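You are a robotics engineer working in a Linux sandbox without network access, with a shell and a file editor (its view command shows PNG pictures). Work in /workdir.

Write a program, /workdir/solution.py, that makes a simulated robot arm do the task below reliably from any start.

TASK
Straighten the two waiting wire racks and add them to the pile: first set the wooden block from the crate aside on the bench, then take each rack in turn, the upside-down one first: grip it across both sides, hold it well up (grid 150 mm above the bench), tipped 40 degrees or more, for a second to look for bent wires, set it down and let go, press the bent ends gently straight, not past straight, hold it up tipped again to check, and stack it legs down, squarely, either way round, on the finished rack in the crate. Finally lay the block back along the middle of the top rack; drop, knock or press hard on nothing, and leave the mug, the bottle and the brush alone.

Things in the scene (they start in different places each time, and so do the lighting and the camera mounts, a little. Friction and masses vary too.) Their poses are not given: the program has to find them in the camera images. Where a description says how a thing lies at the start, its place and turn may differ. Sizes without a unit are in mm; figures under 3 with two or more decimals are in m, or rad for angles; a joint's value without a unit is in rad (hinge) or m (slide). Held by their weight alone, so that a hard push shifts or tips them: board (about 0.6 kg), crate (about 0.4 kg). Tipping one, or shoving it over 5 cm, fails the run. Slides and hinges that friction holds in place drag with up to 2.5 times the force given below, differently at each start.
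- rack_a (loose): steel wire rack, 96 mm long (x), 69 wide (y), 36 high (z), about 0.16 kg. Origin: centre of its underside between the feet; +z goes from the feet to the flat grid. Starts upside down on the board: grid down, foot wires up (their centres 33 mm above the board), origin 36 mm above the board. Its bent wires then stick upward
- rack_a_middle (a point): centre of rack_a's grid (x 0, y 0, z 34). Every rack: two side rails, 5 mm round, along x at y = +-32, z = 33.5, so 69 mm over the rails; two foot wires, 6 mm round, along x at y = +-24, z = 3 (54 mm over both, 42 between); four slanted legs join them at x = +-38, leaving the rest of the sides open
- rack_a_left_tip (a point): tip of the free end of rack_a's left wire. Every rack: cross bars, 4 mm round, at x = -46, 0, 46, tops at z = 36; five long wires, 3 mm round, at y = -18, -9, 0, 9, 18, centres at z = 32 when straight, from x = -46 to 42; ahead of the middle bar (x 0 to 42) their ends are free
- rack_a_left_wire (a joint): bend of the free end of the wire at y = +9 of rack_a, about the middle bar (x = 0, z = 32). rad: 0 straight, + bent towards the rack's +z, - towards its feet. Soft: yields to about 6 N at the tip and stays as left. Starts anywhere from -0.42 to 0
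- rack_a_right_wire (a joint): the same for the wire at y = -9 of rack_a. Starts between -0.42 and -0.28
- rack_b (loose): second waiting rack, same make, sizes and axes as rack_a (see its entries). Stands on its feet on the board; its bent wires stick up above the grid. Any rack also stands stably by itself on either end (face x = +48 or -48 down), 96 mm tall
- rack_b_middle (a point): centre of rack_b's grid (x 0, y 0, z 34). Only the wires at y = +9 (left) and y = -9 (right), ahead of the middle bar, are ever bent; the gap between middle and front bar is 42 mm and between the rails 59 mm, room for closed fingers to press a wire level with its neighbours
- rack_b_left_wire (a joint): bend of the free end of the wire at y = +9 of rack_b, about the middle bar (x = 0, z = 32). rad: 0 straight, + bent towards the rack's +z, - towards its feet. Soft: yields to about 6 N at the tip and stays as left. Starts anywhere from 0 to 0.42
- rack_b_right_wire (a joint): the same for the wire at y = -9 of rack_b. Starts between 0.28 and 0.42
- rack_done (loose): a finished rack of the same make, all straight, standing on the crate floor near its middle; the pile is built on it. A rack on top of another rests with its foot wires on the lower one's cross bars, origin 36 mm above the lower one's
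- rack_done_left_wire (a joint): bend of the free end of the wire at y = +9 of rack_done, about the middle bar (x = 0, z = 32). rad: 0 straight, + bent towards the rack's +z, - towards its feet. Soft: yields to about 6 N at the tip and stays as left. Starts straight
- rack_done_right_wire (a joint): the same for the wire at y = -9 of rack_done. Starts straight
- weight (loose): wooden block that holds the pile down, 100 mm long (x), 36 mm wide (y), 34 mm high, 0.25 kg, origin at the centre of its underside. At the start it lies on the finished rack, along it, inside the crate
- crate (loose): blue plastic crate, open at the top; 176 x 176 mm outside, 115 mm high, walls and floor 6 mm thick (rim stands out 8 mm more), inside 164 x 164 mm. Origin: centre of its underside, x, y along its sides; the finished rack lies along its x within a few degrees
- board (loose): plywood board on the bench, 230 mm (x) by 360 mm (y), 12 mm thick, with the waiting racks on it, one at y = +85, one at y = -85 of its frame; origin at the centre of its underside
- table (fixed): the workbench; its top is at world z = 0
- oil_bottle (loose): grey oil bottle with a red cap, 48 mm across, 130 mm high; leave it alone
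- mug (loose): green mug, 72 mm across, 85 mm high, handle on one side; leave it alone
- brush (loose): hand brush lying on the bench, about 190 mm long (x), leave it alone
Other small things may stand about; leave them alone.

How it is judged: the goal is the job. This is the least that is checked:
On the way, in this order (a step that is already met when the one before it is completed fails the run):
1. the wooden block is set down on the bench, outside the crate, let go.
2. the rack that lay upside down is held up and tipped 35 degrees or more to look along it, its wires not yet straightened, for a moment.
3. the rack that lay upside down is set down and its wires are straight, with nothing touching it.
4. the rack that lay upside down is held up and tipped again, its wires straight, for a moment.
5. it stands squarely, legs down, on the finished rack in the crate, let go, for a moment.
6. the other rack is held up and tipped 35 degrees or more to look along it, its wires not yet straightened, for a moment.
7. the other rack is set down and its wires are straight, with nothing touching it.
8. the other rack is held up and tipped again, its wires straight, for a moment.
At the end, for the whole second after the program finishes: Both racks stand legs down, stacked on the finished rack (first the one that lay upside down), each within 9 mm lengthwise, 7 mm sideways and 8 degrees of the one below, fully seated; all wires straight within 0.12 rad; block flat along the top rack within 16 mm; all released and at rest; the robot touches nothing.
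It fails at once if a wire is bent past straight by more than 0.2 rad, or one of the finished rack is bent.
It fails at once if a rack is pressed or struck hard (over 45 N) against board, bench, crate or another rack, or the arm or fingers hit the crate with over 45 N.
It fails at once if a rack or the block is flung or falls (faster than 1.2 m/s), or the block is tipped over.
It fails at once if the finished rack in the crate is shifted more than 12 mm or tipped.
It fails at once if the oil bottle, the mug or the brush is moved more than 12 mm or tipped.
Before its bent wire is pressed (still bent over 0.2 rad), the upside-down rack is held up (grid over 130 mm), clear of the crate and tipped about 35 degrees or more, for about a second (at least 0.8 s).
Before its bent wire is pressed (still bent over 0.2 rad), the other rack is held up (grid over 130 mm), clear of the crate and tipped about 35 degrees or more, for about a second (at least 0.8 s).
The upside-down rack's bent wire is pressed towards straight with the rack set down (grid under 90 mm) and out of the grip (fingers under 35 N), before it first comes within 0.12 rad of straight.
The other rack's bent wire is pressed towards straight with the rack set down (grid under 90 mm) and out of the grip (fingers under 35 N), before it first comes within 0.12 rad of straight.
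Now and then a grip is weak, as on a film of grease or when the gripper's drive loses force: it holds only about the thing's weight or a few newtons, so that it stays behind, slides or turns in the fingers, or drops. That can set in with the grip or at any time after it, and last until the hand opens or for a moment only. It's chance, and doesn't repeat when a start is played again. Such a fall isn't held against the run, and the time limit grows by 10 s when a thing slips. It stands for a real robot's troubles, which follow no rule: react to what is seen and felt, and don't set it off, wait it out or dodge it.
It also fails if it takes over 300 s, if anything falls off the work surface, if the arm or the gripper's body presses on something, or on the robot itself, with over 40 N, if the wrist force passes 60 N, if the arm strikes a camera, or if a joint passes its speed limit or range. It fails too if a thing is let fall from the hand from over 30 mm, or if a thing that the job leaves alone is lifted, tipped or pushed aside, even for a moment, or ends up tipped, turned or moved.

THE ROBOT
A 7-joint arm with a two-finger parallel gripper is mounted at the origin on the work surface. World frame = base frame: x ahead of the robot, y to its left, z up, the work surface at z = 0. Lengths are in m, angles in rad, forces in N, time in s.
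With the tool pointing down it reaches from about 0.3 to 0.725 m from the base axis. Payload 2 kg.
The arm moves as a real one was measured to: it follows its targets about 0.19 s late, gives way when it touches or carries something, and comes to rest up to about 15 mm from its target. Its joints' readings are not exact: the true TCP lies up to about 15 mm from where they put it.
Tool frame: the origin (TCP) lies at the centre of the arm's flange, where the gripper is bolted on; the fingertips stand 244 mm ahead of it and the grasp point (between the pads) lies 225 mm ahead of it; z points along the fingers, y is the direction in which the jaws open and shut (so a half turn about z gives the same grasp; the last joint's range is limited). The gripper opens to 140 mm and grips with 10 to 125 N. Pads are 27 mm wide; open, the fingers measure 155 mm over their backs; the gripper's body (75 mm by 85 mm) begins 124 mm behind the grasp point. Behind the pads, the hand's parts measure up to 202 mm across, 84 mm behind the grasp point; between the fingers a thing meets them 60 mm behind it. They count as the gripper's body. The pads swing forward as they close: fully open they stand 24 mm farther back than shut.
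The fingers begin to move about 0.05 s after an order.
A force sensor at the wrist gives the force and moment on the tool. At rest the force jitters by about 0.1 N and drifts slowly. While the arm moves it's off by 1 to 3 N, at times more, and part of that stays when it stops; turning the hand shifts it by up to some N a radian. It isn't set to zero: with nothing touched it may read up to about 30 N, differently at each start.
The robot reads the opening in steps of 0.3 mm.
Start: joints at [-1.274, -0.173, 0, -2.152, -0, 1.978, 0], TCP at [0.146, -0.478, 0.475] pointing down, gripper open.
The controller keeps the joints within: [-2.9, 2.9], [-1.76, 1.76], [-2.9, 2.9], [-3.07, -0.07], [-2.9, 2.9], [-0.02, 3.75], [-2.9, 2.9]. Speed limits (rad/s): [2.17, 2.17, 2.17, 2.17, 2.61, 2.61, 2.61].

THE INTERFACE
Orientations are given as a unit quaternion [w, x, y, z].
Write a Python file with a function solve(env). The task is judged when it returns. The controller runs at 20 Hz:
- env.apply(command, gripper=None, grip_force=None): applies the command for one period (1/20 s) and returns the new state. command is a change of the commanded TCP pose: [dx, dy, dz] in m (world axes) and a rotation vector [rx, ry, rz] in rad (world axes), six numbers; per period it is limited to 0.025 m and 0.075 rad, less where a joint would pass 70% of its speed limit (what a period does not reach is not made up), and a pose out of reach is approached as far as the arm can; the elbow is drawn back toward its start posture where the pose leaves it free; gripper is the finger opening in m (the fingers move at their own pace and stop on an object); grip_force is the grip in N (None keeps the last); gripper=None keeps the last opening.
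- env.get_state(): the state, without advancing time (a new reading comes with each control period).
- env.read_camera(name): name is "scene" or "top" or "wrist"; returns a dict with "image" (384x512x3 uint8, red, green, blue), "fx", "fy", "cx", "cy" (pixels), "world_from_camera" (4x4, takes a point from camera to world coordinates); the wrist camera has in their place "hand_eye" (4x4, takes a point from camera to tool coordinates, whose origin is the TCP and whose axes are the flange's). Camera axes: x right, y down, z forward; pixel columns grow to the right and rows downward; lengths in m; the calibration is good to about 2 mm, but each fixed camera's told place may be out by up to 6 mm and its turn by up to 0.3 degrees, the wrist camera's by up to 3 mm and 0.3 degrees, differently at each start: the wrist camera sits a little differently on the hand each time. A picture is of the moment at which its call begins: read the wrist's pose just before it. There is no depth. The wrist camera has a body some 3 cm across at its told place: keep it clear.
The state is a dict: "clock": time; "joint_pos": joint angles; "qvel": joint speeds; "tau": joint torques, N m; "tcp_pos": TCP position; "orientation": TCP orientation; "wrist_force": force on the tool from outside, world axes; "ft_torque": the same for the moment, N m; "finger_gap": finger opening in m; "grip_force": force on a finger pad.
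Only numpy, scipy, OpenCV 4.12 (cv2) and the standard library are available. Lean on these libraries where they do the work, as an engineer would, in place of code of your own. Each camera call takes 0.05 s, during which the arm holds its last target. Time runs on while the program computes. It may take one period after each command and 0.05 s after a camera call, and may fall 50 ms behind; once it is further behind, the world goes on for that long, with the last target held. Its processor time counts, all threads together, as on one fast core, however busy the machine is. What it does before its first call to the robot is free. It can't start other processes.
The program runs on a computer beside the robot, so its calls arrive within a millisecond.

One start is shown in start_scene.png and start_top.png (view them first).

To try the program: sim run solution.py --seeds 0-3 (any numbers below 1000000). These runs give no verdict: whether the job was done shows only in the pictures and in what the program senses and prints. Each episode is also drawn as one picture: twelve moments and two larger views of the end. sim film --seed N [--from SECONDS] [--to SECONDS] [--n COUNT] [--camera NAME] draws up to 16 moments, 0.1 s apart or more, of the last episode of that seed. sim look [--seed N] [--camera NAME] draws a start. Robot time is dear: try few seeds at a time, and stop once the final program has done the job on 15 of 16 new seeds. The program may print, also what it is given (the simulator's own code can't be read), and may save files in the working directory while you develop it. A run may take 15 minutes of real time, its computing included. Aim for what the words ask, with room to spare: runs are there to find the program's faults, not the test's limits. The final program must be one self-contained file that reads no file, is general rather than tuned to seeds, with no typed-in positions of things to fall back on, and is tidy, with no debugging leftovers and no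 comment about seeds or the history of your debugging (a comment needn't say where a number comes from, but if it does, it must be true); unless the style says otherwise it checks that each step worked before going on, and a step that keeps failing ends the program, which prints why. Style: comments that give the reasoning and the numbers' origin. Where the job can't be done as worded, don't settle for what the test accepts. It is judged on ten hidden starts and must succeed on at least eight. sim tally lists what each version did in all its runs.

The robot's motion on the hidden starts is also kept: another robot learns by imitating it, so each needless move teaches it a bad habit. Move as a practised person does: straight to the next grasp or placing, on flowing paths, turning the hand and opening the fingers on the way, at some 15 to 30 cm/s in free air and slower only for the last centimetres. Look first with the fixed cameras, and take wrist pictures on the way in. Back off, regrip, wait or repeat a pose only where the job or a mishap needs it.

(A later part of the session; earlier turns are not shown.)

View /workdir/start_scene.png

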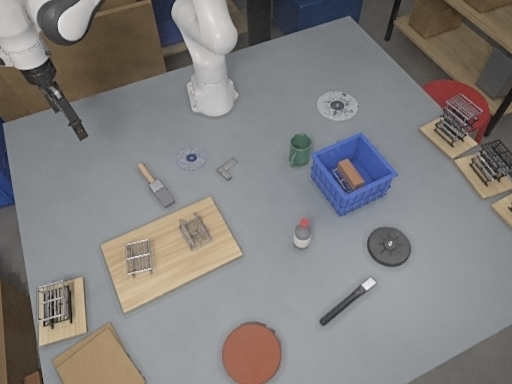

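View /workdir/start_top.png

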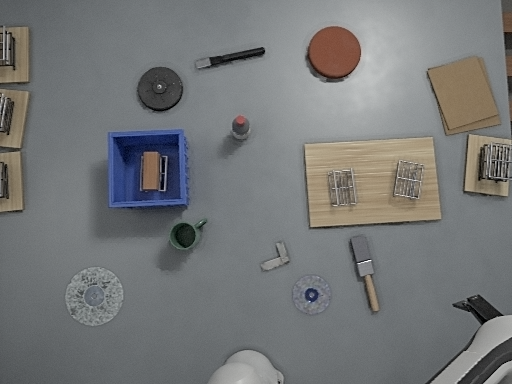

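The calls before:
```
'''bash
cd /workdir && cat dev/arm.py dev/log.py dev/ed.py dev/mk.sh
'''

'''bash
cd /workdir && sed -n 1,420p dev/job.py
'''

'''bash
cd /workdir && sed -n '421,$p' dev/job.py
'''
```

```text


# ----------------------------------------------------------------------- motion

class Mishap(Exception):
    """A step did not work; the job looks again and goes on from what it finds."""


class Reconsider(Exception):
    """A closer look has changed what is to be done next."""


class GiveUp(Exception):
    """The job cannot go on."""


GRASP = 0.225       # flange to grasp point
PERIOD = 0.05
TRAVEL, LIFT, APPROACH, CREEP = 0.25, 0.19, 0.13, 0.03      # m/s
TURN = 1.1          # rad/s, inside the controller's 1.5

# Link table (a, d, alpha) of the Franka Panda, which reproduces the reported TCP.
LINKS = [(0, 0.333, 0), (0, 0, -90), (0, 0.316, 90), (0.0825, 0, 90),
         (-0.0825, 0.384, -90), (0, 0, 90), (0.088, 0, 90)]


def jacobian(joints, point):
    """Velocity of a point fixed to the hand, and the hand's turning rate, per joint speed."""
    pose, columns = np.eye(4), []
    for (a, d, alpha), angle in zip(LINKS, joints):
        ca, sa, c, s = np.cos(alpha * DEG), np.sin(alpha * DEG), np.cos(angle), np.sin(angle)
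        pose = pose @ [[c, -s, 0, a], [s * ca, c * ca, -sa, -sa * d],
                       [s * sa, c * sa, ca, ca * d], [0, 0, 0, 1]]
        columns.append((pose[:3, 2], point - pose[:3, 3]))
    axes, levers = np.transpose(columns, (1, 0, 2))
    return np.hstack([np.cross(axes, levers), axes]).T


def hand_frame(hand):
    """Tool axes at the grasp point, for hand = (x, y, z, heading, tilt).

    Heading is where the tool's x axis points; a positive tilt swings the fingers that way.
    """
    return frame(hand[:3], hand[3], -hand[4], np.pi)


def flange_frame(hand):
    return hand_frame(hand) @ frame([0, 0, -GRASP])


def raised(hand, height):
    return hand + np.array([0, 0, height, 0, 0])


def at_height(hand, z):
    return raised(hand, z - hand[2])


class Arm:
    """Moves the grasp point in smooth strokes that add up, so one flows into the next.

    The arm hangs on its target by springs and dampers, and its joints stick, which leaves it
    some 6 mm off the path; feedback strong enough to cure that makes it ring. So the target
    is led by as much as damping, inertia and friction will take, and a gentle loop does the
    rest. Springs, dampers, friction and delay were fitted to a recording of the arm's moves.
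    """

    SPRINGS = np.diag([355] * 3 + [12] * 3), np.diag([25, 33, 48, 27, 26, 23, 8])   # tool, joints
    DAMPERS = np.diag([33] * 3 + [1.7] * 3), np.diag([5, 7.7, 6.3, 5.9, 3.2, 2, 1.1])
    INERTIA = np.diag([5] * 3 + [0] * 3), np.diag([0.3, 0.6, 0.3, 0.3, 0.03, 0.03, 0.02])  # rough
    FRICTION = np.array([0.64, 1.07, 0.5, 0.82, 0.66, 0.68, 0.28])
    DELAY = 0.075
    JOINT_STEP = 0.072      # rad a period, just under the controller's 70 % of 2.17 rad/s
    BUMP = 18.0             # N; well above the sensor's error in motion, well below harm

    def __init__(self, env):
        self.env = env
        self.read()
        self.command = self.flange.copy()
        self.goal = np.array([*self.point, bearing(self.flange[:3, 0]), 0.0])
        self.strokes, self.time, self.end, self.rate = [], 0.0, 0.0, 1.0
        self.last_clock = self.clock - PERIOD
        self.forces = deque([self.force], maxlen=5)
        self.force_zero = self.force.copy()
        self.error, self.trim, self.sliding = np.zeros(6), np.zeros(6), np.zeros(7)
        self.servo = np.ones(6)     # which of the six errors are being corrected
        self.opening, self.squeeze = self.gap, 40.0
        self.held_width, self.load = None, 0.0      # load: upward force to add, N
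        self.stiffness = 0.0                        # downwards, N/m

    def read(self, state=None):
        self.state = state = state or self.env.get_state()
        self.flange = frame(state["tcp_pos"])
        self.flange[:3, :3] = Rotation.from_quat(state["orientation"], scalar_first=True).as_matrix()
        self.point = apply(self.flange, [0, 0, GRASP])
        self.force = np.array(state["wrist_force"])
        self.gap, self.clock = state["finger_gap"], state["clock"]
        self.busy_since = time.process_time()

    # ------------------------------------------------------------------ strokes

    def planned(self, ahead=0.0):
        """Where the strokes put the hand."""
        hand = self.goal.copy()
        for start, cruise, rise, change in self.strokes:
            # Speed rises as a half cosine at the start, and falls likewise after `cruise`.
            t = self.time + ahead - start - np.array([0, cruise])
            u = np.clip(t, 0, rise)
            covered = u / 2 - rise / (2 * np.pi) * np.sin(np.pi * u / rise) + np.maximum(t - rise, 0)
            hand -= change * (1 - (covered[0] - covered[1]) / cruise)
        return hand

    def move(self, goal, speed=TRAVEL, rise=0.5):
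        """Begin a stroke to `goal`, on top of those under way."""
        change = goal - self.goal
        cruise = max(np.linalg.norm(change[:3]) / speed, np.linalg.norm(change[3:]) / TURN)
        if cruise < rise:
            cruise = rise = max(np.sqrt(cruise * rise), 0.2)
        self.strokes.append((self.time, cruise, rise, change))
        self.goal, self.end = np.array(goal), max(self.end, self.time + cruise + rise)

    def brake(self, seconds=0.3):
        """Replace the strokes by the second half of one that is now at their speed."""
        change = (self.planned(0.01) - self.planned(-0.01)) / 0.02 * seconds
        self.goal = self.planned() + change / 2
        self.strokes = [(self.time - seconds, seconds, seconds, change)]
        self.end = self.time + seconds

    # ------------------------------------------------------------------ control

    def step(self):
        # A camera call costs a period; making it up keeps the speed even.
        self.time += self.rate * np.clip(self.clock - self.last_clock, PERIOD, 2 * PERIOD)
        self.last_clock = self.clock
        self.strokes = [s for s in self.strokes if sum(s[:3]) + 0.3 > self.time]
        before, wanted, after = (hand_frame(self.planned(k * 0.075)) for k in (-1, 0, 1))
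        velocity = difference(after, before) / 0.15
        acceleration = (difference(after, wanted) - difference(wanted, before)) / 0.075 ** 2

        joints = self.state["joint_pos"]
        at_flange, at_grasp = jacobian(joints, self.flange[:3, 3]), jacobian(joints, self.point)
        to_joints = np.linalg.pinv(at_grasp, 0.02)
        # The path is slowed where a joint would near its limit.
        haste = np.abs(to_joints @ velocity).max() * PERIOD / (0.9 * self.JOINT_STEP)
        self.rate += 0.5 * (1 / np.clip(haste, 1, 2.5) - self.rate)
        # The controller swings the elbow back by drawing the third joint to zero.
        elbow = -0.9 * joints[2] * (np.eye(7) - to_joints @ at_grasp)[:, 2]
        speeds = self.rate * to_joints @ velocity + elbow
        error = self.servo * self.error
        self.sliding += 0.4 * (np.tanh((speeds + 5 * to_joints @ error) / 0.02) - self.sliding)
        spring, damper, inertia = (at_flange.T @ tool @ at_flange + joint
                                   for tool, joint in (self.SPRINGS, self.DAMPERS, self.INERTIA))
        give = at_grasp @ np.linalg.inv(spring)
        torque = (damper @ speeds + self.rate ** 2 * inertia @ to_joints @ acceleration
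                  + 0.95 * self.FRICTION * self.sliding + self.load * at_grasp[2])
        self.trim += 1.2 * error * PERIOD
        lead = give @ torque + self.trim + 0.4 * error
        sag = give @ at_grasp[2]
        self.stiffness = 1 / sag[2]
        if not self.servo[2]:
            # Pushing down on the springs would also push sideways; cancel that.
            lead += min(self.error[2], 0) * (sag / sag[2] - np.eye(6)[2])

        change = difference(displaced(wanted, lead) @ frame([0, 0, -GRASP]), self.command)
        change /= max(1, np.linalg.norm(change[:3]) / 0.025, np.linalg.norm(change[3:]) / 0.075,
                      np.abs(np.linalg.pinv(at_flange, 0.02) @ change).max() / self.JOINT_STEP)
        self.command = displaced(self.command, change)
        self.read(self.env.apply(change, self.opening, self.squeeze))
        self.error = difference(hand_frame(self.planned(-self.DELAY * self.rate)),
                                self.flange @ frame([0, 0, GRASP]))
        self.forces.append(self.force)
        LOG.steps[-1] += (self.error,)  #DBG
        self.watch()

    def watch(self):
        if self.held_width and abs(self.gap - self.held_width) > 0.006:
            self.held_width = None
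            raise Mishap("it slipped in the fingers")
        if self.servo[2]:
            if np.linalg.norm(self.force - self.force_zero) > self.BUMP:
                self.servo[:] = 0
                raise Mishap("the hand met something")
            self.force_zero += 0.05 * (self.force - self.force_zero)

    def pace(self):
        """Called during long computations, to keep the arm moving meanwhile."""
        if time.process_time() - self.busy_since > 0.7 * PERIOD:
            self.step()

    def run(self, until=lambda: False, lead=-DELAY):
        """Go on until the condition holds or the strokes are within `lead` s of their end."""
        while not until() and self.end - self.time > lead:
            self.step()

    def wait(self, seconds, until=lambda: False):
        for _ in range(round(seconds / PERIOD)):
            if until():
                break
            self.step()

    # ------------------------------------------------------------------- skills

    def set_off(self, goal, top, clear):
        """Arch up to height `top`, making for `goal` once above `clear`."""
        if self.goal[2] < top:
            self.move(at_height(self.goal, top), LIFT)
        self.run(lambda: self.planned()[2] >= min(clear, top - 0.005))
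        self.move(at_height(goal, top))

    def run_near(self, place, reach):
        self.run(lambda: distance(self.planned(), place) < reach)

    def grip(self, width, weight):
        """Close on a thing, slowly for the last millimetres, and check its width."""
        self.servo[:] = 0
        self.opening, self.squeeze = width + 0.008, 40.0
        for _ in range(20):
            self.step()
            if self.gap < self.opening + 0.010:
                self.opening -= 0.005
            if self.state["grip_force"] > 10 or self.opening < width - 0.012:
                break
        self.opening = max(width - 0.025, 0)
        self.wait(0.15)
        self.servo[:] = 1
        if abs(self.gap - width) > 0.006:
            found = self.gap
            self.release(width + 0.03)
            raise Mishap(f"the fingers closed to {found / MM:.0f} mm, not {width / MM:.0f}")
        self.held_width, self.load = self.gap, weight

    def release(self, opening):
        self.held_width, self.load, self.opening = None, 0.0, opening
        self.wait(0.75, lambda: self.gap > opening - 0.012)
        self.servo[:] = 1

    def creep_down(self, goal, margin, overrun):
        """Come to `margin` above `goal`, then creep on; yields the upward force each period."""
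        self.move(raised(goal, margin), APPROACH)
        self.run(lead=0.15)
        self.wait(1.5, lambda: np.linalg.norm(self.error[:2]) < 0.002)
        zero = np.mean(self.forces, axis=0)[2]
        self.servo[2] = 0
        self.move(raised(goal, -overrun), CREEP, rise=0.2)
        while self.time < self.end:
            self.step()
            yield self.force[2] - zero

    def ease_off(self, seconds):
        """Stop where the hand is and let the push fade; moving off under load would drag."""
        self.load += min(self.error[2], 0) * self.stiffness
        self.goal, self.strokes, self.end = at_height(self.planned(), self.point[2]), [], self.time
        self.servo[:] = self.error[2] = 0
        for self.load in np.linspace(self.load, 0, round(seconds / PERIOD) + 1)[1:]:
            self.step()

    def touch_down(self, goal, margin):
        """Lower what is held until it stands; gives how far above `goal` that was."""
        heights = deque([np.inf], maxlen=3)
        for force in self.creep_down(goal, margin, 0.030):
            heights.append(self.point[2])
            # Force alone is too noisy in motion: the hand must also have stopped sinking.
            if force > 15 or (force > 3.5 and heights[0] - heights[-1] < 0.001):
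                self.ease_off(0.1)
                return self.point[2] - goal[2]
        self.servo[2] = 1
        raise Mishap("nothing was felt underneath")

    def press(self, goal, margin):
        """Press a wire down until the fingertips rest on its neighbour, at `goal`.

        The wire gives at a steady force, and the neighbour makes the force climb beyond it.
        20 N is more than the stiffest wire takes (2.5 x 6 N at the tip, pressed 4 mm short
        of it). Gives how far the wire gave, and how far above `goal` the fingers stopped.
        """
        heights = deque([np.inf], maxlen=4)
        met, limit, giving = np.inf, 20.0, []
        for force in self.creep_down(goal, margin, 0.055):
            z = self.point[2]
            heights.append(z)
            sinking = heights[0] - z > 0.0012
            if force < 3.5 or met == np.inf:
                met = z
            elif sinking and met - z > 0.004:
                giving.append(force)
                limit = min(np.median(giving[-5:]) + 6, 24)
            if (force > limit and not sinking) or force > 27 or z < goal[2] - 0.004:
                break
        print('   press: stop %.1f gave %.1f limit %.1f force %.1f lat'%((z-goal[2])/MM,(met-z)/MM,limit,force),self.error[:2]/MM,'%.1f'%self.clock)  #DBG
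        self.ease_off(0.3)
        self.servo[:] = 1
        return met - z, z - goal[2]

# ---- development logger (appended to the program under test) ----
_solve = solve
class _Log:
    def __init__(s, env):
        s.env=env; s.steps=[]; s.pics=[]; s.notes=[]
    def get_state(s): return s.env.get_state()
    def apply(s, c, gripper=None, grip_force=None):
        st=s.env.apply(c, gripper, grip_force); s.steps.append((np.array(c),gripper,grip_force,st)); return st
    def read_camera(s, n):
        st=s.env.get_state(); r=s.env.read_camera(n); s.pics.append((n,st,r)); return r
def solve(env):
    import pickle, hashlib, traceback
    np.set_printoptions(precision=4,suppress=True,linewidth=150)
    L=_Log(env); globals()['LOG']=L
    tag='%.0f'%(abs(env.get_state()['wrist_force'][0])*1000)
    print('tag',tag)
    try: _solve(L)
    except Exception: print(traceback.format_exc())
    finally: pickle.dump((L.steps,L.pics,L.notes),open('/workdir/data/run_%s.pkl'%tag,'wb'))
def sub(fn,old,new,count=1):
    s=open('/workdir/dev/'+fn).read(); assert old in s,(fn,old); open('/workdir/dev/'+fn,'w').write(s.replace(old,new) if count==0 else s.replace(old,new,count))
def between(fn,a,b,new):
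    s=open('/workdir/dev/'+fn).read(); i=s.index(a); j=s.index(b,i); open('/workdir/dev/'+fn,'w').write(s[:i]+new+s[j:])
cd /workdir; cat dev/head.py dev/vis.py dev/arm.py dev/job.py > dev/full.py; cat dev/full.py dev/log.py > dev/t.py; grep -v '#DBG' dev/full.py > solution.py
```

```text


# ----------------------------------------------------------------------- things

BOARD_TOP, CRATE_FLOOR, RIM = 0.012, 0.006, 0.115
BENDS = np.linspace(-0.45, 0.45, 31)


class Block:
    name, shape, weight, half_height = "block", BLOCK, 2.5, 0.017

    def __init__(self, pose):
        self.pose = pose
        self.in_hand = None     # its pose in the tool frame while it is held
        self.parked = self.stacked = False

    @staticmethod
    def evidence(view):
        return view.wood


class Rack:
    shape, weight, half_height = RACK, 1.6, 0.018

    def __init__(self, pose):
        self.pose = pose
        self.in_hand = None
        self.press_rest = self.rest     # its bent wires stick up the way it first lies
        self.bend_sign = 1 if self.rest == FEET else -1
        self.name = "upside-down rack" if self.rest == BACK else "standing rack"
        self.seen = self.inspected = self.pressed = self.checked = self.stacked = False
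        self.untouched = True           # no wire has been pressed yet
        self.free_end = None            # 0 or 1 for the pose's +x or -x, once it has been felt
        self.forget_wires()

    @staticmethod
    def evidence(view):
        return view.steel

    @property
    def rest(self):
        return rest_of(self.pose)

    def forget_wires(self):
        self.misfit = np.zeros((2, 2, len(BENDS)))      # by end, wire and bend

    def see_wires(self, view):
        """Add a picture's evidence on which end is the free one and how its wires stand."""
        window = view.window(RACK, self.pose, 14)
        valid = view.crop(view.valid, window) > 0
        seen = view.crop(view.steel, window)
        likely = np.flatnonzero(BENDS * self.bend_sign > -0.1)
        for end in (0, 1) if self.free_end is None else (self.free_end,):
            pose = self.pose @ frame(yaw=end * np.pi)
            for wire in (0, 1):
                others = Shape([*rack_wires(()), free_end(1 - wire, 0)])
                others = view.render(others, pose, window, 0.01)
                bent = [view.render(Shape([free_end(wire, BENDS[k])]), pose, window, 0.01) for k in likely]
                near = valid & (cv2.dilate(np.max(bent, axis=0), disc(7)) > 0.1)
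                if near.sum() > 100:
                    fits = np.array([correlation(blur(np.maximum(others, b), view.SOFTNESS)[near],
                                                 seen[near]) for b in bent])
                    self.misfit[end, wire, likely] += np.log(1 - np.maximum(fits, 0) ** 2)

    def wires(self):
        """The free end, and how far its wires at y = +9 and -9 are bent away from straight."""
        bends = BENDS * self.bend_sign
        gain = self.misfit[:, :, [len(BENDS) // 2]] - self.misfit
        gain[:, :, bends < -0.1] = -np.inf
        if self.pressed:
            gain -= 1.5 * np.abs(bends)             # a wire felt to be level needs clear evidence
        if self.untouched:
            gain[:, 1, bends < 0.24] = -np.inf      # this wire always starts well bent
        end = np.argmax(gain.max(2).sum(1)) if self.free_end is None else self.free_end
        print('   wires',end,bends[gain[end].argmax(1)],gain.max(2).ravel())  #DBG
        return end, bends[gain[end].argmax(1)]


# ---------------------------------------------------------- the top camera's survey

def find_patch(top, evidence, shape, height, yaws):
    """Pose of the shape that makes the largest patch of a colour within the arm's reach."""
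    mask = cv2.morphologyEx((evidence > 0.5).astype(np.uint8), cv2.MORPH_OPEN, disc(5))
    outlines = cv2.findContours(mask, cv2.RETR_EXTERNAL, cv2.CHAIN_APPROX_SIMPLE)[0]
    for outline in sorted(outlines, key=cv2.contourArea, reverse=True):
        place = top.on_level(np.array(cv2.minAreaRect(outline)[0]), height)
        if np.hypot(*place[:2]) < 0.78:
            filled = cv2.drawContours(np.zeros_like(evidence), [outline], 0, 1.0, cv2.FILLED)
            filled = blur(filled, top.SOFTNESS)
            guess = top.search(filled, shape, [frame((*place[:2], 0), y) for y in yaws], 0.03)[0][1]
            return top.refine(filled, shape, guess, (0.01, 0.01, 0, 0, 0, 0.2))[1]
    raise GiveUp("the top camera does not show the crate and the board")


def find_block(top, crate):
    guesses = [frame((*crate[:2, 3], CRATE_FLOOR + 0.036 + Block.half_height), yaw)
               for yaw in np.arange(-90, 90, 6) * DEG]
    score, pose = top.search(top.wood, BLOCK, guesses, 0.04)[0]
    if score < 0.5:
        raise GiveUp("the top camera does not show the block in the crate")
    return Block(pose)


def find_racks(top, board):
    """The two waiting racks, the upside-down one first."""
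    fits = []
    for side in (1, -1):
        place = apply(board, (0, side * 0.085, 0))
        guesses = [resting(FEET, place, BOARD_TOP, yaw) for yaw in np.arange(-90, 90, 8) * DEG]
        pose = top.search(top.steel, RACK, guesses, 0.04)[0][1]
        fits.append([top.refine(top.steel, RACK, pose @ frame(roll=roll), (0.005, 0.005, 0, 0, 0, 0.1))
                     for roll in (0, np.pi)])
    # Exactly one lies upside down: take the pairing that explains the picture better.
    fits.sort(key=lambda fit: fit[0][0] - fit[1][0])
    return [Rack(fits[0][1][1]), Rack(fits[1][0][1])]


def find_bottle(top):
    """Places of small red patches at the height of the bottle's cap."""
    red = top.rgb[..., 0] - top.rgb[..., 1:].max(2) > 45
    _, _, stats, centres = cv2.connectedComponentsWithStats(red.astype(np.uint8))
    return [top.on_level(centre, 0.125)
            for centre, area in zip(centres, stats[:, cv2.CC_STAT_AREA]) if 15 < area < 200]


def find_parking(top, crate, board):
    """A bare spot for the block, on the way from the crate to the board if there is one."""
    light = np.log(blur(top.grey, 0.8) + 10)
    edges = cv2.morphologyEx(light, cv2.MORPH_GRADIENT, np.ones((3, 3))) > 0.2
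    hue = top.rgb / (top.grey[..., None] + 10)
    tinted = np.linalg.norm(blur(hue - np.median(hue[::4, ::4], axis=(0, 1)), 1), axis=2) > 0.17
    room = cv2.distanceTransform((~(edges | tinted)).astype(np.uint8), cv2.DIST_L2, 5)
    spots = np.array([(r * np.cos(a), r * np.sin(a), 0) for r in np.arange(0.38, 0.67, 0.01)
                      for a in np.arange(-1.0, 1.2, 0.02)])
    pixels, depth = top.project(spots)
    room = cv2.remap(room, pixels[:, None].astype(np.float32), None, cv2.INTER_NEAREST)[:, 0]
    room = room * depth[:, 0] / top.focal[0]
    detour = distance(spots, crate[:3, 3]) + distance(spots, board[:3, 3])
    # 110 mm holds the block, the knuckles and the errors of the camera and the arm.
    best = np.argmin(detour + 10 * np.maximum(0.11 - room, 0))
    if room[best] < 0.07:
        raise GiveUp("there is no room on the bench for the block")
    return spots[best]


# -------------------------------------------------------------------------- job

CRUISE = 0.19       # grasp height at which fingers and block pass over the 130 mm bottle
FLY = 0.215         # the same with a rack; it also keeps a tipped grid above 150 mm
TIP = 50 * DEG      # 10 degrees more than asked
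LEAN = 22 * DEG     # the hand leans so when stacking, which shows the camera the pile
# Headings, from the line out of the base, at which the hand tilts across that line and so
# stays within reach. At the first, a hand tilted far back lies away from bottle and crate.
SIDEWAYS, OTHER_SIDEWAYS = -97 * DEG, 90 * DEG
# Grips: (point in the thing's frame, width). The block's keeps the fingertips 10 mm above its base.
RAIL_GRIP, FOOT_GRIP = ((0, 0, 0.0155), 0.069), ((0, 0, -0.015), 0.054)
END_GRIP, BLOCK_GRIP = ((0, 0, 0.012), 0.096), ((0, 0, 0.011), 0.036)
# How far a guess may be out, for View.refine.
RESTING = (0.01, 0.01, 0.01, 0.03, 0.03, 0.1)
LEVEL = (0.01, 0.01, 0.01, 0, 0, 0.1)
LOOSE = (0.01, 0.01, 0.02, 0.15, 0.15, 0.15)


def inside(pose, place, half_x, half_y):
    return bool(np.all(np.abs(apply(inverse(pose), place[:3])[:2]) < (half_x, half_y)))


def heading_along(axis, near):
    """The heading along an axis, either way, that is nearest to `near`."""
    return near + wrap(bearing(axis) - near, np.pi)


def placing(thing, centre, heading, tilt):
    """The hand that holds the thing level at `centre`, at about this heading and tilt."""
    pose = flange_frame([0, 0, 0, 0, tilt]) @ thing.in_hand
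    hand = np.array([0, 0, 0, heading, tilt - levelling(pose).as_rotvec()[1]])
    level_axis = min(pose[:3, :3].T, key=lambda axis: abs(axis[2]))
    hand[3] -= wrap(bearing(level_axis), np.pi / 2)
    hand[:3] = centre - (flange_frame(hand) @ thing.in_hand)[:3, 3]
    return hand


class Job:
    def __init__(self, env):
        self.env = env
        self.arm = Arm(env)
        self.mount_error = np.eye(4)
        self.board_top = BOARD_TOP      # as the joint readings have it, once seen from the wrist
        self.layers = [np.eye(4)]       # the pile's racks, in the frame of its top one

    # ------------------------------------------------------------------ looking

    def survey(self):
        """Look with the fixed camera; the hand leaves for the block as soon as that is found."""
        arm = self.arm
        wrist, gap = self.env.read_camera("wrist"), arm.gap
        shot = self.env.read_camera("top")
        arm.read()
        top = View(shot, np.array(shot["world_from_camera"]), arm.pace)
        self.crate = find_patch(top, top.blue, CRATE, RIM / 2, np.arange(-45, 45, 10) * DEG)
        self.block = find_block(top, self.crate)
        place, axis = self.block.pose[:3, 3], self.block.pose[:3, 0]
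        self.pile = resting(FEET, place, CRATE_FLOOR, bearing(axis))
        arm.move(np.array([*place[:2], CRUISE, heading_along(axis, bearing(place)), 0.0]))
        self.calibrate_wrist(wrist, gap)
        self.board = find_patch(top, top.wood, BOARD, BOARD_TOP, np.arange(-90, 90, 12) * DEG)
        self.racks = find_racks(top, self.board)
        self.bottles = find_bottle(top)
        self.parking = find_parking(top, self.crate, self.board)
        print('survey',self.crate[:2,3],[r.pose[:2,3] for r in self.racks],self.bottles,self.parking,self.mount_error[:3,3]/MM)  #DBG

    def calibrate_wrist(self, shot, gap):
        """Find how the camera sits from where it sees the dark, open fingertips."""
        view = View(shot, np.array(shot["hand_eye"]), self.arm.pace)
        tips = view.render(Shape(solids=pads(gap, 12)), np.eye(4), view.whole) > 0.3
        view.valid *= cv2.dilate(tips.astype(np.uint8), disc(25))
        bench = blur(cv2.morphologyEx(blur(view.grey, 2), cv2.MORPH_CLOSE, np.ones((71, 71))), 3)
        dark = blur(1 - ramp(blur(view.grey, 0.7) / bench, 0.68, 0.88), 1.1)
        score, seen = view.refine(dark, Shape(solids=[p - (0, 0, GRASP) for p in pads(gap, 60)]),
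                                  frame((0, 0, GRASP)), (0.004, 0.004, 0.004, 0, 0, 0))
        if score > 0.85:
            # Measured: this fit puts the fingertips 2.5 mm nearer than where they touch things.
            self.mount_error = frame((0, 0, GRASP - 0.0025) - seen[:3, 3])

    def look(self):
        arm = self.arm
        arm.read()
        flange, gap = arm.flange, arm.gap
        shot = self.env.read_camera("wrist")
        arm.read()
        view = View(shot, flange @ self.mount_error @ np.array(shot["hand_eye"]), arm.pace, flange)
        view.hide(hand_shape(gap), flange)
        return view

    def pile_shape(self):
        return Shape(np.vstack([rack_wires(pose=layer) for layer in self.layers]))

    def fit(self, view, evidence, shape, guess, reach, spread=RESTING):
        """Find a resting thing near a guess; gives (score, pose)."""
        guesses = [turned(guess, Rotation.from_euler("z", a, degrees=True)) for a in (0, -4, 4, -8, 8)]
        guess = view.search(evidence, shape, guesses, reach)[0][1]
        score, pose = view.refine(evidence, shape, guess, spread)
        # A slight lean is the error of the joint readings: take it out about the fingers.
        lean = levelling(pose)
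        print('   fit %.2f lean %.1f'%(score,lean.magnitude()/DEG),end=' ')  #DBG
        LOG.notes.append((len(LOG.pics)-1,'block' if shape is BLOCK else 'fit',view.pose,pose,score))  #DBG
        if lean.magnitude() < 4.5 * DEG:
            pose = turned(pose, lean, apply(view.flange, (0, 0, GRASP)))
        return score, pose

    def locate(self, view, thing, reach=0.025):
        if thing is not self.block and self.in_crate(thing.pose[:3, 3]):
            view.expect(self.pile_shape(), self.pile)
        spread = LEVEL if thing is self.block else RESTING
        score, pose = self.fit(view, thing.evidence(view), thing.shape, thing.pose, reach, spread)
        print(thing.name,'%.1f'%self.arm.clock,(pose[:3,3]-thing.pose[:3,3])/MM,pose[:3,3]/MM)  #DBG
        if score < 0.55:
            raise Mishap("it is not where it should be")
        thing.pose = pose
        upright = view.flange[2, 2] < -0.98
        if upright and thing is not self.block and thing.rest in (FEET, BACK) and self.on_board(thing):
            self.board_top = pose[2, 3] - thing.half_height

    def locate_pile(self, view, cover, reach):
        """Find the pile, around the thing that lies or is held above it."""
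        view.hide(cover.shape, cover.pose, 5)
        # Seen from straight above, a full pile is too dense to show its distance or its lean.
        spread = (0.005, 0.005, 0.001, 0, 0, 0.02) if len(self.layers) > 2 else RESTING
        score, pose = self.fit(view, view.steel, self.pile_shape(), self.pile, reach, spread)
        print('pile','%.1f'%self.arm.clock,(pose[:3,3]-self.pile[:3,3])/MM,pose[:3,3]/MM,round(bearing(pose[:,0])/DEG,1))  #DBG
        if score > 0.7:
            self.pile = pose
        return score > 0.7

    def see_held(self, thing):
        """Measure how the thing sits in the fingers; gives the view and whether it has slipped."""
        view = self.look()
        world, view.pose = view.pose, inverse(view.flange) @ view.pose
        evidence, before = thing.evidence(view), thing.in_hand
        spread = (0.005, 0.003, 0.005, 0.06, 0.1, 0.03)

        def slipped(pose):
            change = difference(pose, before)
            return np.linalg.norm(change[:3]) > 0.009 or np.linalg.norm(change[3:]) > 12 * DEG

        score, pose = unmoved = view.refine(evidence, thing.shape, before, spread)
        if score < 0.7 or slipped(pose):
            # It can only have turned about the line between the pads, and slid.
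            guesses = [turned(before, Rotation.from_euler("y", a, degrees=True), GRASP * UP)
                       for a in range(-96, 97, 8)]
            score, pose = max([view.refine(evidence, thing.shape, guess, LOOSE)
                               for _, guess in view.search(evidence, thing.shape, guesses, 0.02)[:3]]
                              + [unmoved], key=lambda fit: fit[0])
        c=difference(pose,before);print('   held %.2f'%score,'%.1f'%self.arm.clock,pose[:3,3]/MM,'moved %.1f turned'%(np.linalg.norm(c[:3])/MM),c[3:]/DEG,'gap %.1f f %.0f'%(self.arm.gap/MM,self.arm.state['grip_force']))  #DBG
        # Against a cluttered background a small change is more likely the fit's error.
        if score > 0.8 or (slipped(pose) and score > view.match(evidence, thing.shape, before) + 0.2):
            thing.in_hand = pose
        view.pose = world
        LOG.notes.append((len(LOG.pics)-1,'held '+thing.name,view.pose,view.flange@pose,score))  #DBG
        thing.pose = view.flange @ thing.in_hand
        return view, slipped(thing.in_hand)

    def in_crate(self, place):
        return inside(self.crate, place, 0.1, 0.1)

    def on_board(self, rack):
        return (inside(self.board, rack.pose[:3, 3], 0.085, 0.15)
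                and levelling(rack.pose).magnitude() < 2 * DEG)

    # ----------------------------------------------------------------- handling

    def clear_height(self):
        """The grasp height above which the hand may move off sideways."""
        if self.in_crate(self.arm.point):
            return RIM + 0.04
        return max(self.arm.point[2] + 0.04, 0.09)

    def approach(self, thing, hover, opening):
        """Take the open hand to `hover`, and find the thing just before it gets there."""
        arm = self.arm
        if self.in_crate(hover):
            hover = at_height(hover, max(hover[2], RIM + 0.04))
        if distance(arm.planned(), hover) > 0.1:
            arm.set_off(hover, max(CRUISE, hover[2]), min(self.clear_height(), RIM + 0.04))
            arm.opening = opening
            arm.run_near(hover, 0.11)
            arm.move(hover, LIFT)
            if thing is not self.block and not thing.seen:
                self.first_look(thing)
        else:
            arm.opening = opening
            arm.move(hover, APPROACH)
        arm.run(lead=0.4)
        arm.wait(0.5, lambda: abs(arm.gap - opening) < 0.002)
        view = self.look()
        self.locate(view, thing)
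        return view

    def first_look(self, rack):
        """The slanting view on the way in shows best how a rack lies and what is bent."""
        view = self.look()
        (score, pose), (other, _) = (self.fit(view, view.steel, RACK, rack.pose @ frame(roll=roll), 0.025)
                                     for roll in (0, np.pi))
        print('glance')  #DBG
        if other > max(score + 0.05, 0.75) and not any(r.seen for r in self.racks):
            self.racks = [Rack(r.pose @ frame(roll=np.pi)) for r in reversed(self.racks)]
            raise Reconsider
        rack.seen = True
        if score > 0.75:
            rack.pose = pose
            rack.see_wires(view)

    def pick(self, thing, grip, heading, tilt, hover=0.05, spare=0.032):
        arm, before = self.arm, thing.pose
        point, width = grip

        def grasp():
            return np.array([*apply(thing.pose, point), heading + difference(thing.pose, before)[5], tilt])

        view = self.approach(thing, raised(grasp(), hover), min(width + spare, 0.14))
        arm.move(grasp(), APPROACH)
        if thing is self.block:
            if not thing.parked and self.in_crate(arm.goal):
                self.locate_pile(view, thing, 0.02)
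        elif not thing.checked and thing.rest in (FEET, BACK):
            thing.see_wires(view)
        arm.run(lead=0.05)
        arm.wait(1.5, lambda: np.linalg.norm(arm.goal[:3] - arm.point) < 0.003)
        print('   grasp err',arm.error[:3]/MM,arm.error[3:]/DEG,'%.1f'%arm.clock)  #DBG
        arm.grip(width, thing.weight)
        thing.in_hand = inverse(arm.flange) @ thing.pose
        thing.in_hand[1, 3] = 0     # the pads centre it

    def pick_from_above(self, thing):
        """Grip a thing with the hand upright, whichever way it rests."""
        pose, rest = thing.pose, rest_of(thing.pose)
        if thing is self.block:
            grip = BLOCK_GRIP
        elif rest == END:
            grip = (0.025 * np.sign(pose[2, 0]), 0, 0.012), RAIL_GRIP[1]
        else:
            grip = {FEET: RAIL_GRIP, BACK: FOOT_GRIP, SIDE: END_GRIP}[rest]
        across = pose[:3, 0] if grip is END_GRIP else pose[:3, 1]
        self.pick(thing, grip, heading_along(np.cross(across, UP), bearing(pose[:, 3])), 0.0)

    def set_down(self, thing, goal, margin=0.008):
        arm = self.arm
        above = arm.touch_down(goal, margin)
        print('   touch %.1f'%(above/MM),arm.error[:2]/MM,arm.error[3:]/DEG,'%.1f'%arm.clock)  #DBG
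        pose = arm.flange @ thing.in_hand
        thing.pose, thing.in_hand = turned(pose, levelling(pose)), None
        arm.release(min(arm.gap + 0.03, 0.14))

    def work_spot(self, rack):
        """Where on the board, clear of the other rack and the bottle, the hand tilts best."""
        spots = apply(self.board, [(x, y, 0) for x in np.linspace(-0.04, 0.04, 9)
                                   for y in np.linspace(-0.1, 0.1, 21)])
        cost = (3 * np.maximum(np.abs(np.linalg.norm(spots, axis=1) - 0.58) - 0.02, 0)
                + distance(spots, rack.pose[:3, 3]))
        for other in self.racks:
            if other is not rack and not other.stacked:
                cost += 20 * np.maximum(0.15 - distance(spots, other.pose[:3, 3]), 0)
        for bottle in self.bottles:
            cost += 10 * np.maximum(0.18 - distance(spots, bottle), 0)
        return spots[np.argmin(cost)]

    def hold_tipped(self, rack, spot, heading, tilt):
        """Lift the rack over `spot`, tip it, and look at its wires for a second."""
        arm = self.arm
        arm.set_off(np.array([*spot[:2], FLY, heading, arm.goal[4]]), FLY, self.clear_height())
        # Tilting along the radius would take the wrist out of reach, so most of the turn is first.
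        arm.run(lambda: abs(arm.planned()[3] - heading) < 60 * DEG and distance(arm.planned(), spot) < 0.1)
        arm.move(np.array([*spot[:2], FLY, heading, tilt]))
        arm.run(lead=0.1)
        start = arm.clock
        for until in (0.75, 1.05):
            view, slipped = self.see_held(rack)
            grid = apply(rack.pose, (0, 0, 0.016))
            if slipped or abs(rack.pose[2, 2]) > np.cos(40 * DEG) or grid[2] < 0.15:
                raise Mishap("it moved in the fingers")
```

```text
            rack.see_wires(view)
            arm.wait(start + until - arm.clock)
        print('   hold: tip %.0f grid z %.0f'%(np.degrees(np.arccos(abs(rack.pose[2,2]))),grid[2]/MM))  #DBG

    def check_wires(self, rack, spot, heading, tilt):
        self.hold_tipped(rack, spot, heading, tilt)
        rack.checked = rack.pressed = rack.wires()[1].max() < 0.1      # 0.12 rad is allowed
        if not rack.pressed:
            self.note(rack, "a wire is still bent")

    def put_on_board(self, rack, spot, heading, tilt, margin=0.008):
        arm = self.arm

        def goal():
            rest = rest_of(flange_frame([0, 0, 0, 0, tilt]) @ rack.in_hand)
            return placing(rack, resting(rest, spot, self.board_top, 0)[:3, 3], heading, tilt)

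        top = FLY if distance(arm.point, spot) > 0.1 else max(arm.goal[2], 0.12)
        arm.set_off(goal(), top, min(self.clear_height(), RIM + 0.06) if top > arm.goal[2] else 0)
        arm.run(lead=0.9)
        arm.move(raised(goal(), 0.035), LIFT)
        arm.run(lead=0.45)
        _, slipped = self.see_held(rack)
        # The arm's height error changes with the hand's tilt.
        self.set_down(rack, goal(), 0.02 if slipped else margin + 0.01 * abs(tilt))

    def put_on_pile(self, thing, tilt):
        arm = self.arm

        def goal():
            centre = self.pile[:3, 3] + (Rack.half_height + thing.half_height) * UP
            return placing(thing, centre, heading_along(self.pile[:, 0], bearing(centre)), tilt)

        def look(reach):
            view, _ = self.see_held(thing)
            if rest_of(flange_frame(goal()) @ thing.in_hand) != FEET or abs(goal()[4] - tilt) > 20 * DEG:
                raise Mishap("it turned in the fingers")
            return self.locate_pile(view, thing, reach)

        if not self.in_crate(arm.point):
            top = CRUISE if thing is self.block else FLY
            arm.set_off(goal(), top, min(self.clear_height(), top - 0.03))
            arm.run_near(goal(), 0.07)
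            look(0.025)
        arm.move(raised(goal(), 0.04), LIFT)
        arm.run(lead=0.4)
        if not look(0.012):
            arm.run()
            if not look(0.025):
                raise Mishap("the pile is not to be seen")
        self.set_down(thing, goal())

    # -------------------------------------------------------------------- steps

    def park_block(self):
        arm, block = self.arm, self.block
        if block.in_hand is None:
            self.pick_from_above(block)
        heading = arm.goal[3]

        def goal():
            return placing(block, self.parking + block.half_height * UP, heading, 0.0)

        arm.set_off(goal(), CRUISE, self.clear_height())
        arm.run_near(goal(), 0.06)
        arm.move(raised(goal(), 0.04), LIFT)
        arm.run(lead=0.45)
        self.see_held(block)
        self.set_down(block, goal(), 0.015)     # the arm's height error here is not yet known
        block.parked = True

    def inspect(self, rack):
        """The first look for bent wires. The rack goes back lying sideways, ready for tilting."""
        self.pick_from_above(rack)
        spot = self.work_spot(rack)
        heading = bearing(spot) + (SIDEWAYS if rack.rest == BACK else OTHER_SIDEWAYS)
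        self.hold_tipped(rack, spot, heading, -TIP)
        rack.inspected = True
        self.put_on_board(rack, spot, heading, 0.0)

    def straighten(self, rack):
        arm = self.arm
        # Heights of the shut fingertips above the rack's centre: level with the wires, and
        # clear of the foot wires or of a fully bent wire.
        level, clear = (-0.0125, 0.026) if rack.rest == BACK else (0.0155, 0.040)
        reach = fingertip(0) - GRASP
        heading = heading_along(rack.pose[:, 0], arm.goal[3])
        if abs(wrap(heading - bearing(rack.pose[:, 3]))) > 125 * DEG:
            heading = heading_along(rack.pose[:, 0], bearing(rack.pose[:, 3]))
        hover = np.array([*rack.pose[:2, 3], rack.pose[2, 3] + clear + reach, heading, 0.0])
        if arm.goal[2] < hover[2] and np.abs(hover - arm.goal)[3:].max() < 0.2:
            arm.move(at_height(arm.goal, hover[2]), APPROACH)
            view = self.look()
            self.locate(view, rack, 0.012)
        else:
            view = self.approach(rack, raised(hover, 0.01), 0.1)
        rack.see_wires(view)
        end, bends = rack.wires()
        heading = heading_along(rack.pose[:, 0], heading)

        def press(end, wire, height):
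            # Shut, the fingertips are 27 x 15 mm, and the wires' neighbours 15 mm apart. Turned
            # a little, they bear on the bent wire near its tip and on the straight middle wire
            # further back, and can never pass between two wires. x = 24 is between the cross bars.
            side = 1 - 2 * wire
            spot = rack.pose @ frame(yaw=end * np.pi) @ frame((0.024, side * 0.0056, 0), side * 8 * DEG)
            goal = np.array([*spot[:2, 3], rack.pose[2, 3] + level + reach,
                             heading_along(spot[:, 0], heading), 0.0])
            arm.move(at_height(goal, max(arm.goal[2], goal[2] + height)), APPROACH)
            if arm.gap > 0.01:
                arm.run(lambda: arm.point[2] > hover[2] - 0.006)
                arm.opening, arm.squeeze = 0.0, 25.0
                arm.wait(1, lambda: arm.gap < 0.02)
            arm.run(lead=0.2)
            gave, above = arm.press(goal, min(height, 0.019))
            arm.move(raised(goal, 0.022), APPROACH)
            if abs(above) > 0.004:
                raise Mishap(f"the fingers stopped {above / MM:.0f} mm from the level of the wires")
            return gave

        def look_again():
            arm.run(lambda: arm.planned()[2] > arm.goal[2] - 0.016)
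            self.locate(self.look(), rack, 0.008)

        rack.forget_wires()
        # The wire at y = -9 starts at least 10 mm up: if nothing gives, it is the wrong end.
        if rack.untouched and press(end, 1, 0.022) < 0.005:
            end, bends = 1 - end, np.ones(2)
            arm.move(at_height(arm.goal, hover[2]), APPROACH)
            look_again()
            press(end, 1, clear - level)
        for wire in (0,) if rack.untouched else (1, 0):
            rack.untouched, rack.free_end = False, end
            if bends[wire] > 0.04:
                if arm.gap < 0.01:
                    look_again()
                press(end, wire, 0.022)
        rack.pressed = True
        if rack.rest == BACK:
            arm.move(at_height(arm.goal, hover[2]), APPROACH)
        arm.run(lambda: arm.point[2] > arm.goal[2] - 0.010)

    def turn_plan(self, rack):
        """Grip, heading and tilts for the next quarter turn of a rack.

        The hand comes in tilted back, from the side that is to end on top, and swings forward.
        """
        pose, sideways = rack.pose, bearing(rack.pose[:, 3]) + SIDEWAYS
        if rack.rest in (FEET, BACK):
            (_, _, z), width = RAIL_GRIP if rack.rest == FEET else FOOT_GRIP
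            heading = heading_along(pose[:, 0], sideways)
            # Gripped 12 mm towards the hand, both wires' tips show beside the knuckles.
            x = 0.012 * np.cos(heading - bearing(pose[:, 0]))
            return ((x, 0, z), width), heading, -TIP, np.pi / 2 - TIP
        to_back = rack.rest == END and not rack.pressed and rack.press_rest == BACK
        grip = END_GRIP if rack.rest == SIDE else FOOT_GRIP if to_back else RAIL_GRIP
        heading = sideways + wrap(bearing(-pose[:, 2] if to_back else pose[:, 2]) - sideways)
        return grip, heading, LEAN - np.pi / 2 + (14 * DEG if rack.rest == SIDE else 0), LEAN

    def ready_to_turn(self, rack):
        place = rack.pose[:3, 3]
        return (abs(self.turn_plan(rack)[1] - bearing(place) - SIDEWAYS) < 18 * DEG
                and distance(place, self.work_spot(rack)) < 0.04)

    def bring_to_work_spot(self, rack):
        """After a fall: move the rack back to the board, turned so that it can be worked on."""
        self.pick_from_above(rack)
        spot = self.work_spot(rack)
        heading = self.arm.goal[3] + bearing(spot) + SIDEWAYS - self.turn_plan(rack)[1]
        self.put_on_board(rack, spot, bearing(spot) + wrap(heading - bearing(spot)), 0.0, 0.015)

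    def pick_for_turn(self, rack):
        grip, heading, tilt, final_tilt = self.turn_plan(rack)
        arm = self.arm
        if rack.rest == END:
            # The hand swings over the standing rack with its fingers wide on either side.
            arm.move(at_height(arm.goal, max(arm.goal[2], rack.pose[2, 3] + 0.03)), APPROACH)
            self.pick(rack, grip, heading, tilt, 0.03, 0.044)
        else:
            self.pick(rack, grip, heading, tilt, 0.042)
        return arm.goal[3], final_tilt

    def quarter_turn(self, rack):
        on_back, spot = rack.rest == BACK, rack.pose[:3, 3]
        heading, tilt = self.pick_for_turn(rack)
        if on_back and rack.pressed and not rack.checked:
            self.check_wires(rack, spot, heading, 0.0)      # half way round it is tipped by TIP
            if not rack.pressed:
                tilt = -TIP
        self.put_on_board(rack, spot, heading, tilt)

    def stack(self, rack):
        arm, place = self.arm, rack.pose[:3, 3]
        if rack.rest == END:
            self.pick_for_turn(rack)
        else:
            near = bearing(place) + np.clip(arm.goal[3] - bearing(place), -45 * DEG, 45 * DEG)
            self.pick(rack, RAIL_GRIP, heading_along(rack.pose[:, 0], near) if not self.in_crate(place)
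                      else heading_along(rack.pose[:, 0], bearing(place)), LEAN, 0.045)
        if not rack.checked:
            spot = self.work_spot(rack)
            side = SIDEWAYS if arm.goal[3] < bearing(place) else OTHER_SIDEWAYS
            self.check_wires(rack, spot, bearing(spot) + side, LEAN - TIP)
            if not rack.pressed:
                return self.put_on_board(rack, spot, arm.goal[3], LEAN)
        self.put_on_pile(rack, LEAN)
        self.check_stacked(rack)

    def check_stacked(self, rack):
        """Look, on the way up, at how the rack stands on the one below."""
        arm = self.arm
        arm.move(at_height(arm.goal, CRUISE), LIFT)
        view, below = self.look(), self.pile_shape()
        for _ in range(2):
            view.expect(below, self.pile)
            score, rack.pose = view.refine(view.steel, RACK, rack.pose, LEVEL, (View.SOFTNESS,))
            view.expect(RACK, rack.pose)
            self.pile = view.refine(view.steel, below, self.pile, LEVEL, (View.SOFTNESS,))[1]
        offset = inverse(self.pile) @ rack.pose
        askew = wrap(bearing(offset[:, 0]), np.pi)
        print('   STACKED %.2f'%score,offset[:3,3]/MM,'%.1f deg'%(askew/DEG),'%.1f'%arm.clock)  #DBG
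        LOG.notes.append((len(LOG.pics)-1,'stacked',view.pose,rack.pose,score))  #DBG
        # Three quarters of what is allowed.
        if (score < 0.7 or abs(askew) > 6 * DEG
                or np.any(np.abs(offset[:3, 3] - 0.036 * UP) > (0.007, 0.005, 0.005))):
            raise Mishap("it does not stand squarely on the pile")
        self.layers = [np.eye(4)] + [inverse(offset) @ layer for layer in self.layers]
        self.pile, rack.stacked = rack.pose, True

    def replace_block(self):
        arm, block = self.arm, self.block
        if block.in_hand is None:
            self.pick_from_above(block)
        self.put_on_pile(block, 0.0)
        arm.move(raised(arm.goal, 0.07), LIFT)
        arm.run(lead=0.3)
        view = self.look()
        self.locate(view, block, 0.015)
        self.locate_pile(view, block, 0.008)
        offset = inverse(self.pile) @ block.pose
        print('   BLOCK',offset[:3,3]/MM,'%.1f deg'%(wrap(bearing(offset[:, 0]), np.pi)/DEG))  #DBG
        if np.hypot(*offset[:2, 3]) > 0.011 or abs(wrap(bearing(offset[:, 0]), np.pi)) > 10 * DEG:
            raise Mishap("it does not lie along the middle of the pile")
        arm.run()
        block.stacked = True

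    def next_step(self, rack):
        """Whatever a rack needs next, from how it rests and what has been done to it."""
        if rack.pressed and rack.rest == FEET:
            self.stack(rack)
        elif not rack.inspected and rack.rest == rack.press_rest:
            self.inspect(rack)
        elif not self.on_board(rack):
            self.bring_to_work_spot(rack)
        elif not rack.pressed and rack.rest == rack.press_rest:
            self.straighten(rack)
        elif not self.ready_to_turn(rack):
            self.bring_to_work_spot(rack)
        elif rack.pressed and rack.rest == END:
            self.stack(rack)
        else:
            self.quarter_turn(rack)

    # ------------------------------------------------------------------ mishaps

    def note(self, thing, reason):
        print(f"{self.arm.clock:.1f} s, {thing.name}: {reason}")
        self.mishaps[thing.name] += 1
        if self.mishaps[thing.name] > 6:
            raise GiveUp(f"the {thing.name} keeps going wrong; last, {reason}")

    def recover(self, thing):
        """Put down what is still in the hand, or else find the thing again."""
        arm = self.arm
        arm.brake()
        if not arm.servo[2]:
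            arm.move(at_height(arm.goal, arm.point[2] + 0.02), APPROACH)
            arm.run()
            arm.force_zero, arm.servo[:] = arm.force.copy(), 1
        if thing.in_hand is not None:
            arm.held_width = None
            arm.wait(0.25)
            if arm.gap > arm.opening + 0.004:
                arm.held_width = arm.gap
                self.see_held(thing)
                if thing is not self.block:
                    # A fresh grip is the cure for a weak one.
                    spot = self.work_spot(thing)
                    side = SIDEWAYS if arm.goal[3] < bearing(arm.point) else OTHER_SIDEWAYS
                    self.put_on_board(thing, spot, bearing(spot) + side, 0.0, 0.02)
                elif thing.parked:
                    self.park_block()
                return
            thing.pose[:3, 3], thing.in_hand, arm.load = arm.point, None, 0.0
        self.find_again(thing)

    def find_again(self, thing):
        """Look down where the thing was lost, then around there."""
        arm, lost = self.arm, thing.pose[:3, 3].copy()
        heading = bearing(lost) + np.clip(arm.goal[3] - bearing(lost), -100 * DEG, 100 * DEG)
        for shift in ((0, 0), (0.1, 0), (-0.1, 0)):
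            place = apply(frame(lost, heading), (*shift, 0))
            arm.set_off(np.array([*place[:2], 0, heading, 0]), 0.17, min(self.clear_height(), 0.15))
            arm.opening = 0.12
            arm.run()
            score, pose = self.find_anywhere(self.look(), thing, place)
            print('   FOUND %.2f'%score,rest_of(pose),pose[:3,3]/MM,'lean %.1f'%(levelling(pose).magnitude()/DEG))  #DBG
            if score > 0.6:
                thing.pose = pose
                if thing is not self.block:
                    thing.seen, thing.free_end = True, None
                    thing.forget_wires()
                return
        raise GiveUp(f"the {thing.name} is nowhere to be seen")

    def find_anywhere(self, view, thing, near):
        """Try every way of resting, at the places near `near` that look most like the thing."""
        evidence, fits = thing.evidence(view), []
        if thing is not self.block:
            for other in self.racks:
                if other is not thing and not other.stacked:
                    view.hide(RACK, other.pose, 15)
            view.hide(BLOCK, self.block.pose, 15)
            if self.in_crate(near):
                self.pile = self.pile.copy()
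                view.expect(self.pile_shape(), self.pile)
        likely = blur(np.maximum(evidence - cv2.dilate(view.known, disc(3)), 0) * view.valid, 22)
        for _ in range(2):
            pixel = cv2.minMaxLoc(likely)[3]
            cv2.circle(likely, pixel, 60, 0, cv2.FILLED)
            place = view.on_level(np.array(pixel), 0.04)
            floors = [self.board_top - (0 if inside(self.board, place, 0.115, 0.18) else BOARD_TOP)]
            if self.in_crate(place):
                top = self.pile[2, 3] + Rack.half_height
                floors = [top, top - 0.036 * len(self.layers)]
            for floor, rest in product(floors, (FEET,) if thing is self.block else RESTS):
                yaws = np.arange(0, 180 if rest in (FEET, BACK) else 360, 8) * DEG
                at = view.on_level(np.array(pixel), floor + RESTS[rest][2])
                guess = view.search(evidence, thing.shape,
                                    [resting(rest, at, floor, yaw) for yaw in yaws], 0.035)[0][1]
                fits.append(self.fit(view, evidence, thing.shape, guess, 0.01,
                                     LEVEL if thing is self.block else LOOSE))
            if max(score for score, _ in fits) > 0.8:
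                break
        return max(fits, key=lambda fit: fit[0])

    # --------------------------------------------------------------------- whole

    def run(self):
        self.survey()
        self.mishaps, lost = Counter(), None
        while not self.block.stacked:
            waiting = [rack for rack in self.racks if not rack.stacked]
            thing = waiting[0] if waiting and self.block.parked else self.block
            try:
                if lost:
                    self.recover(lost)
                elif thing is not self.block:
                    self.next_step(thing)
                elif waiting:
                    self.park_block()
                else:
                    self.replace_block()
                lost = None
            except Reconsider:
                pass
            except Mishap as mishap:
                lost = thing
                self.note(thing, mishap)


def solve(env):
    try:
        Job(env).run()
        print("Done.")
    except GiveUp as reason:
        print("Stopped:", reason)
```

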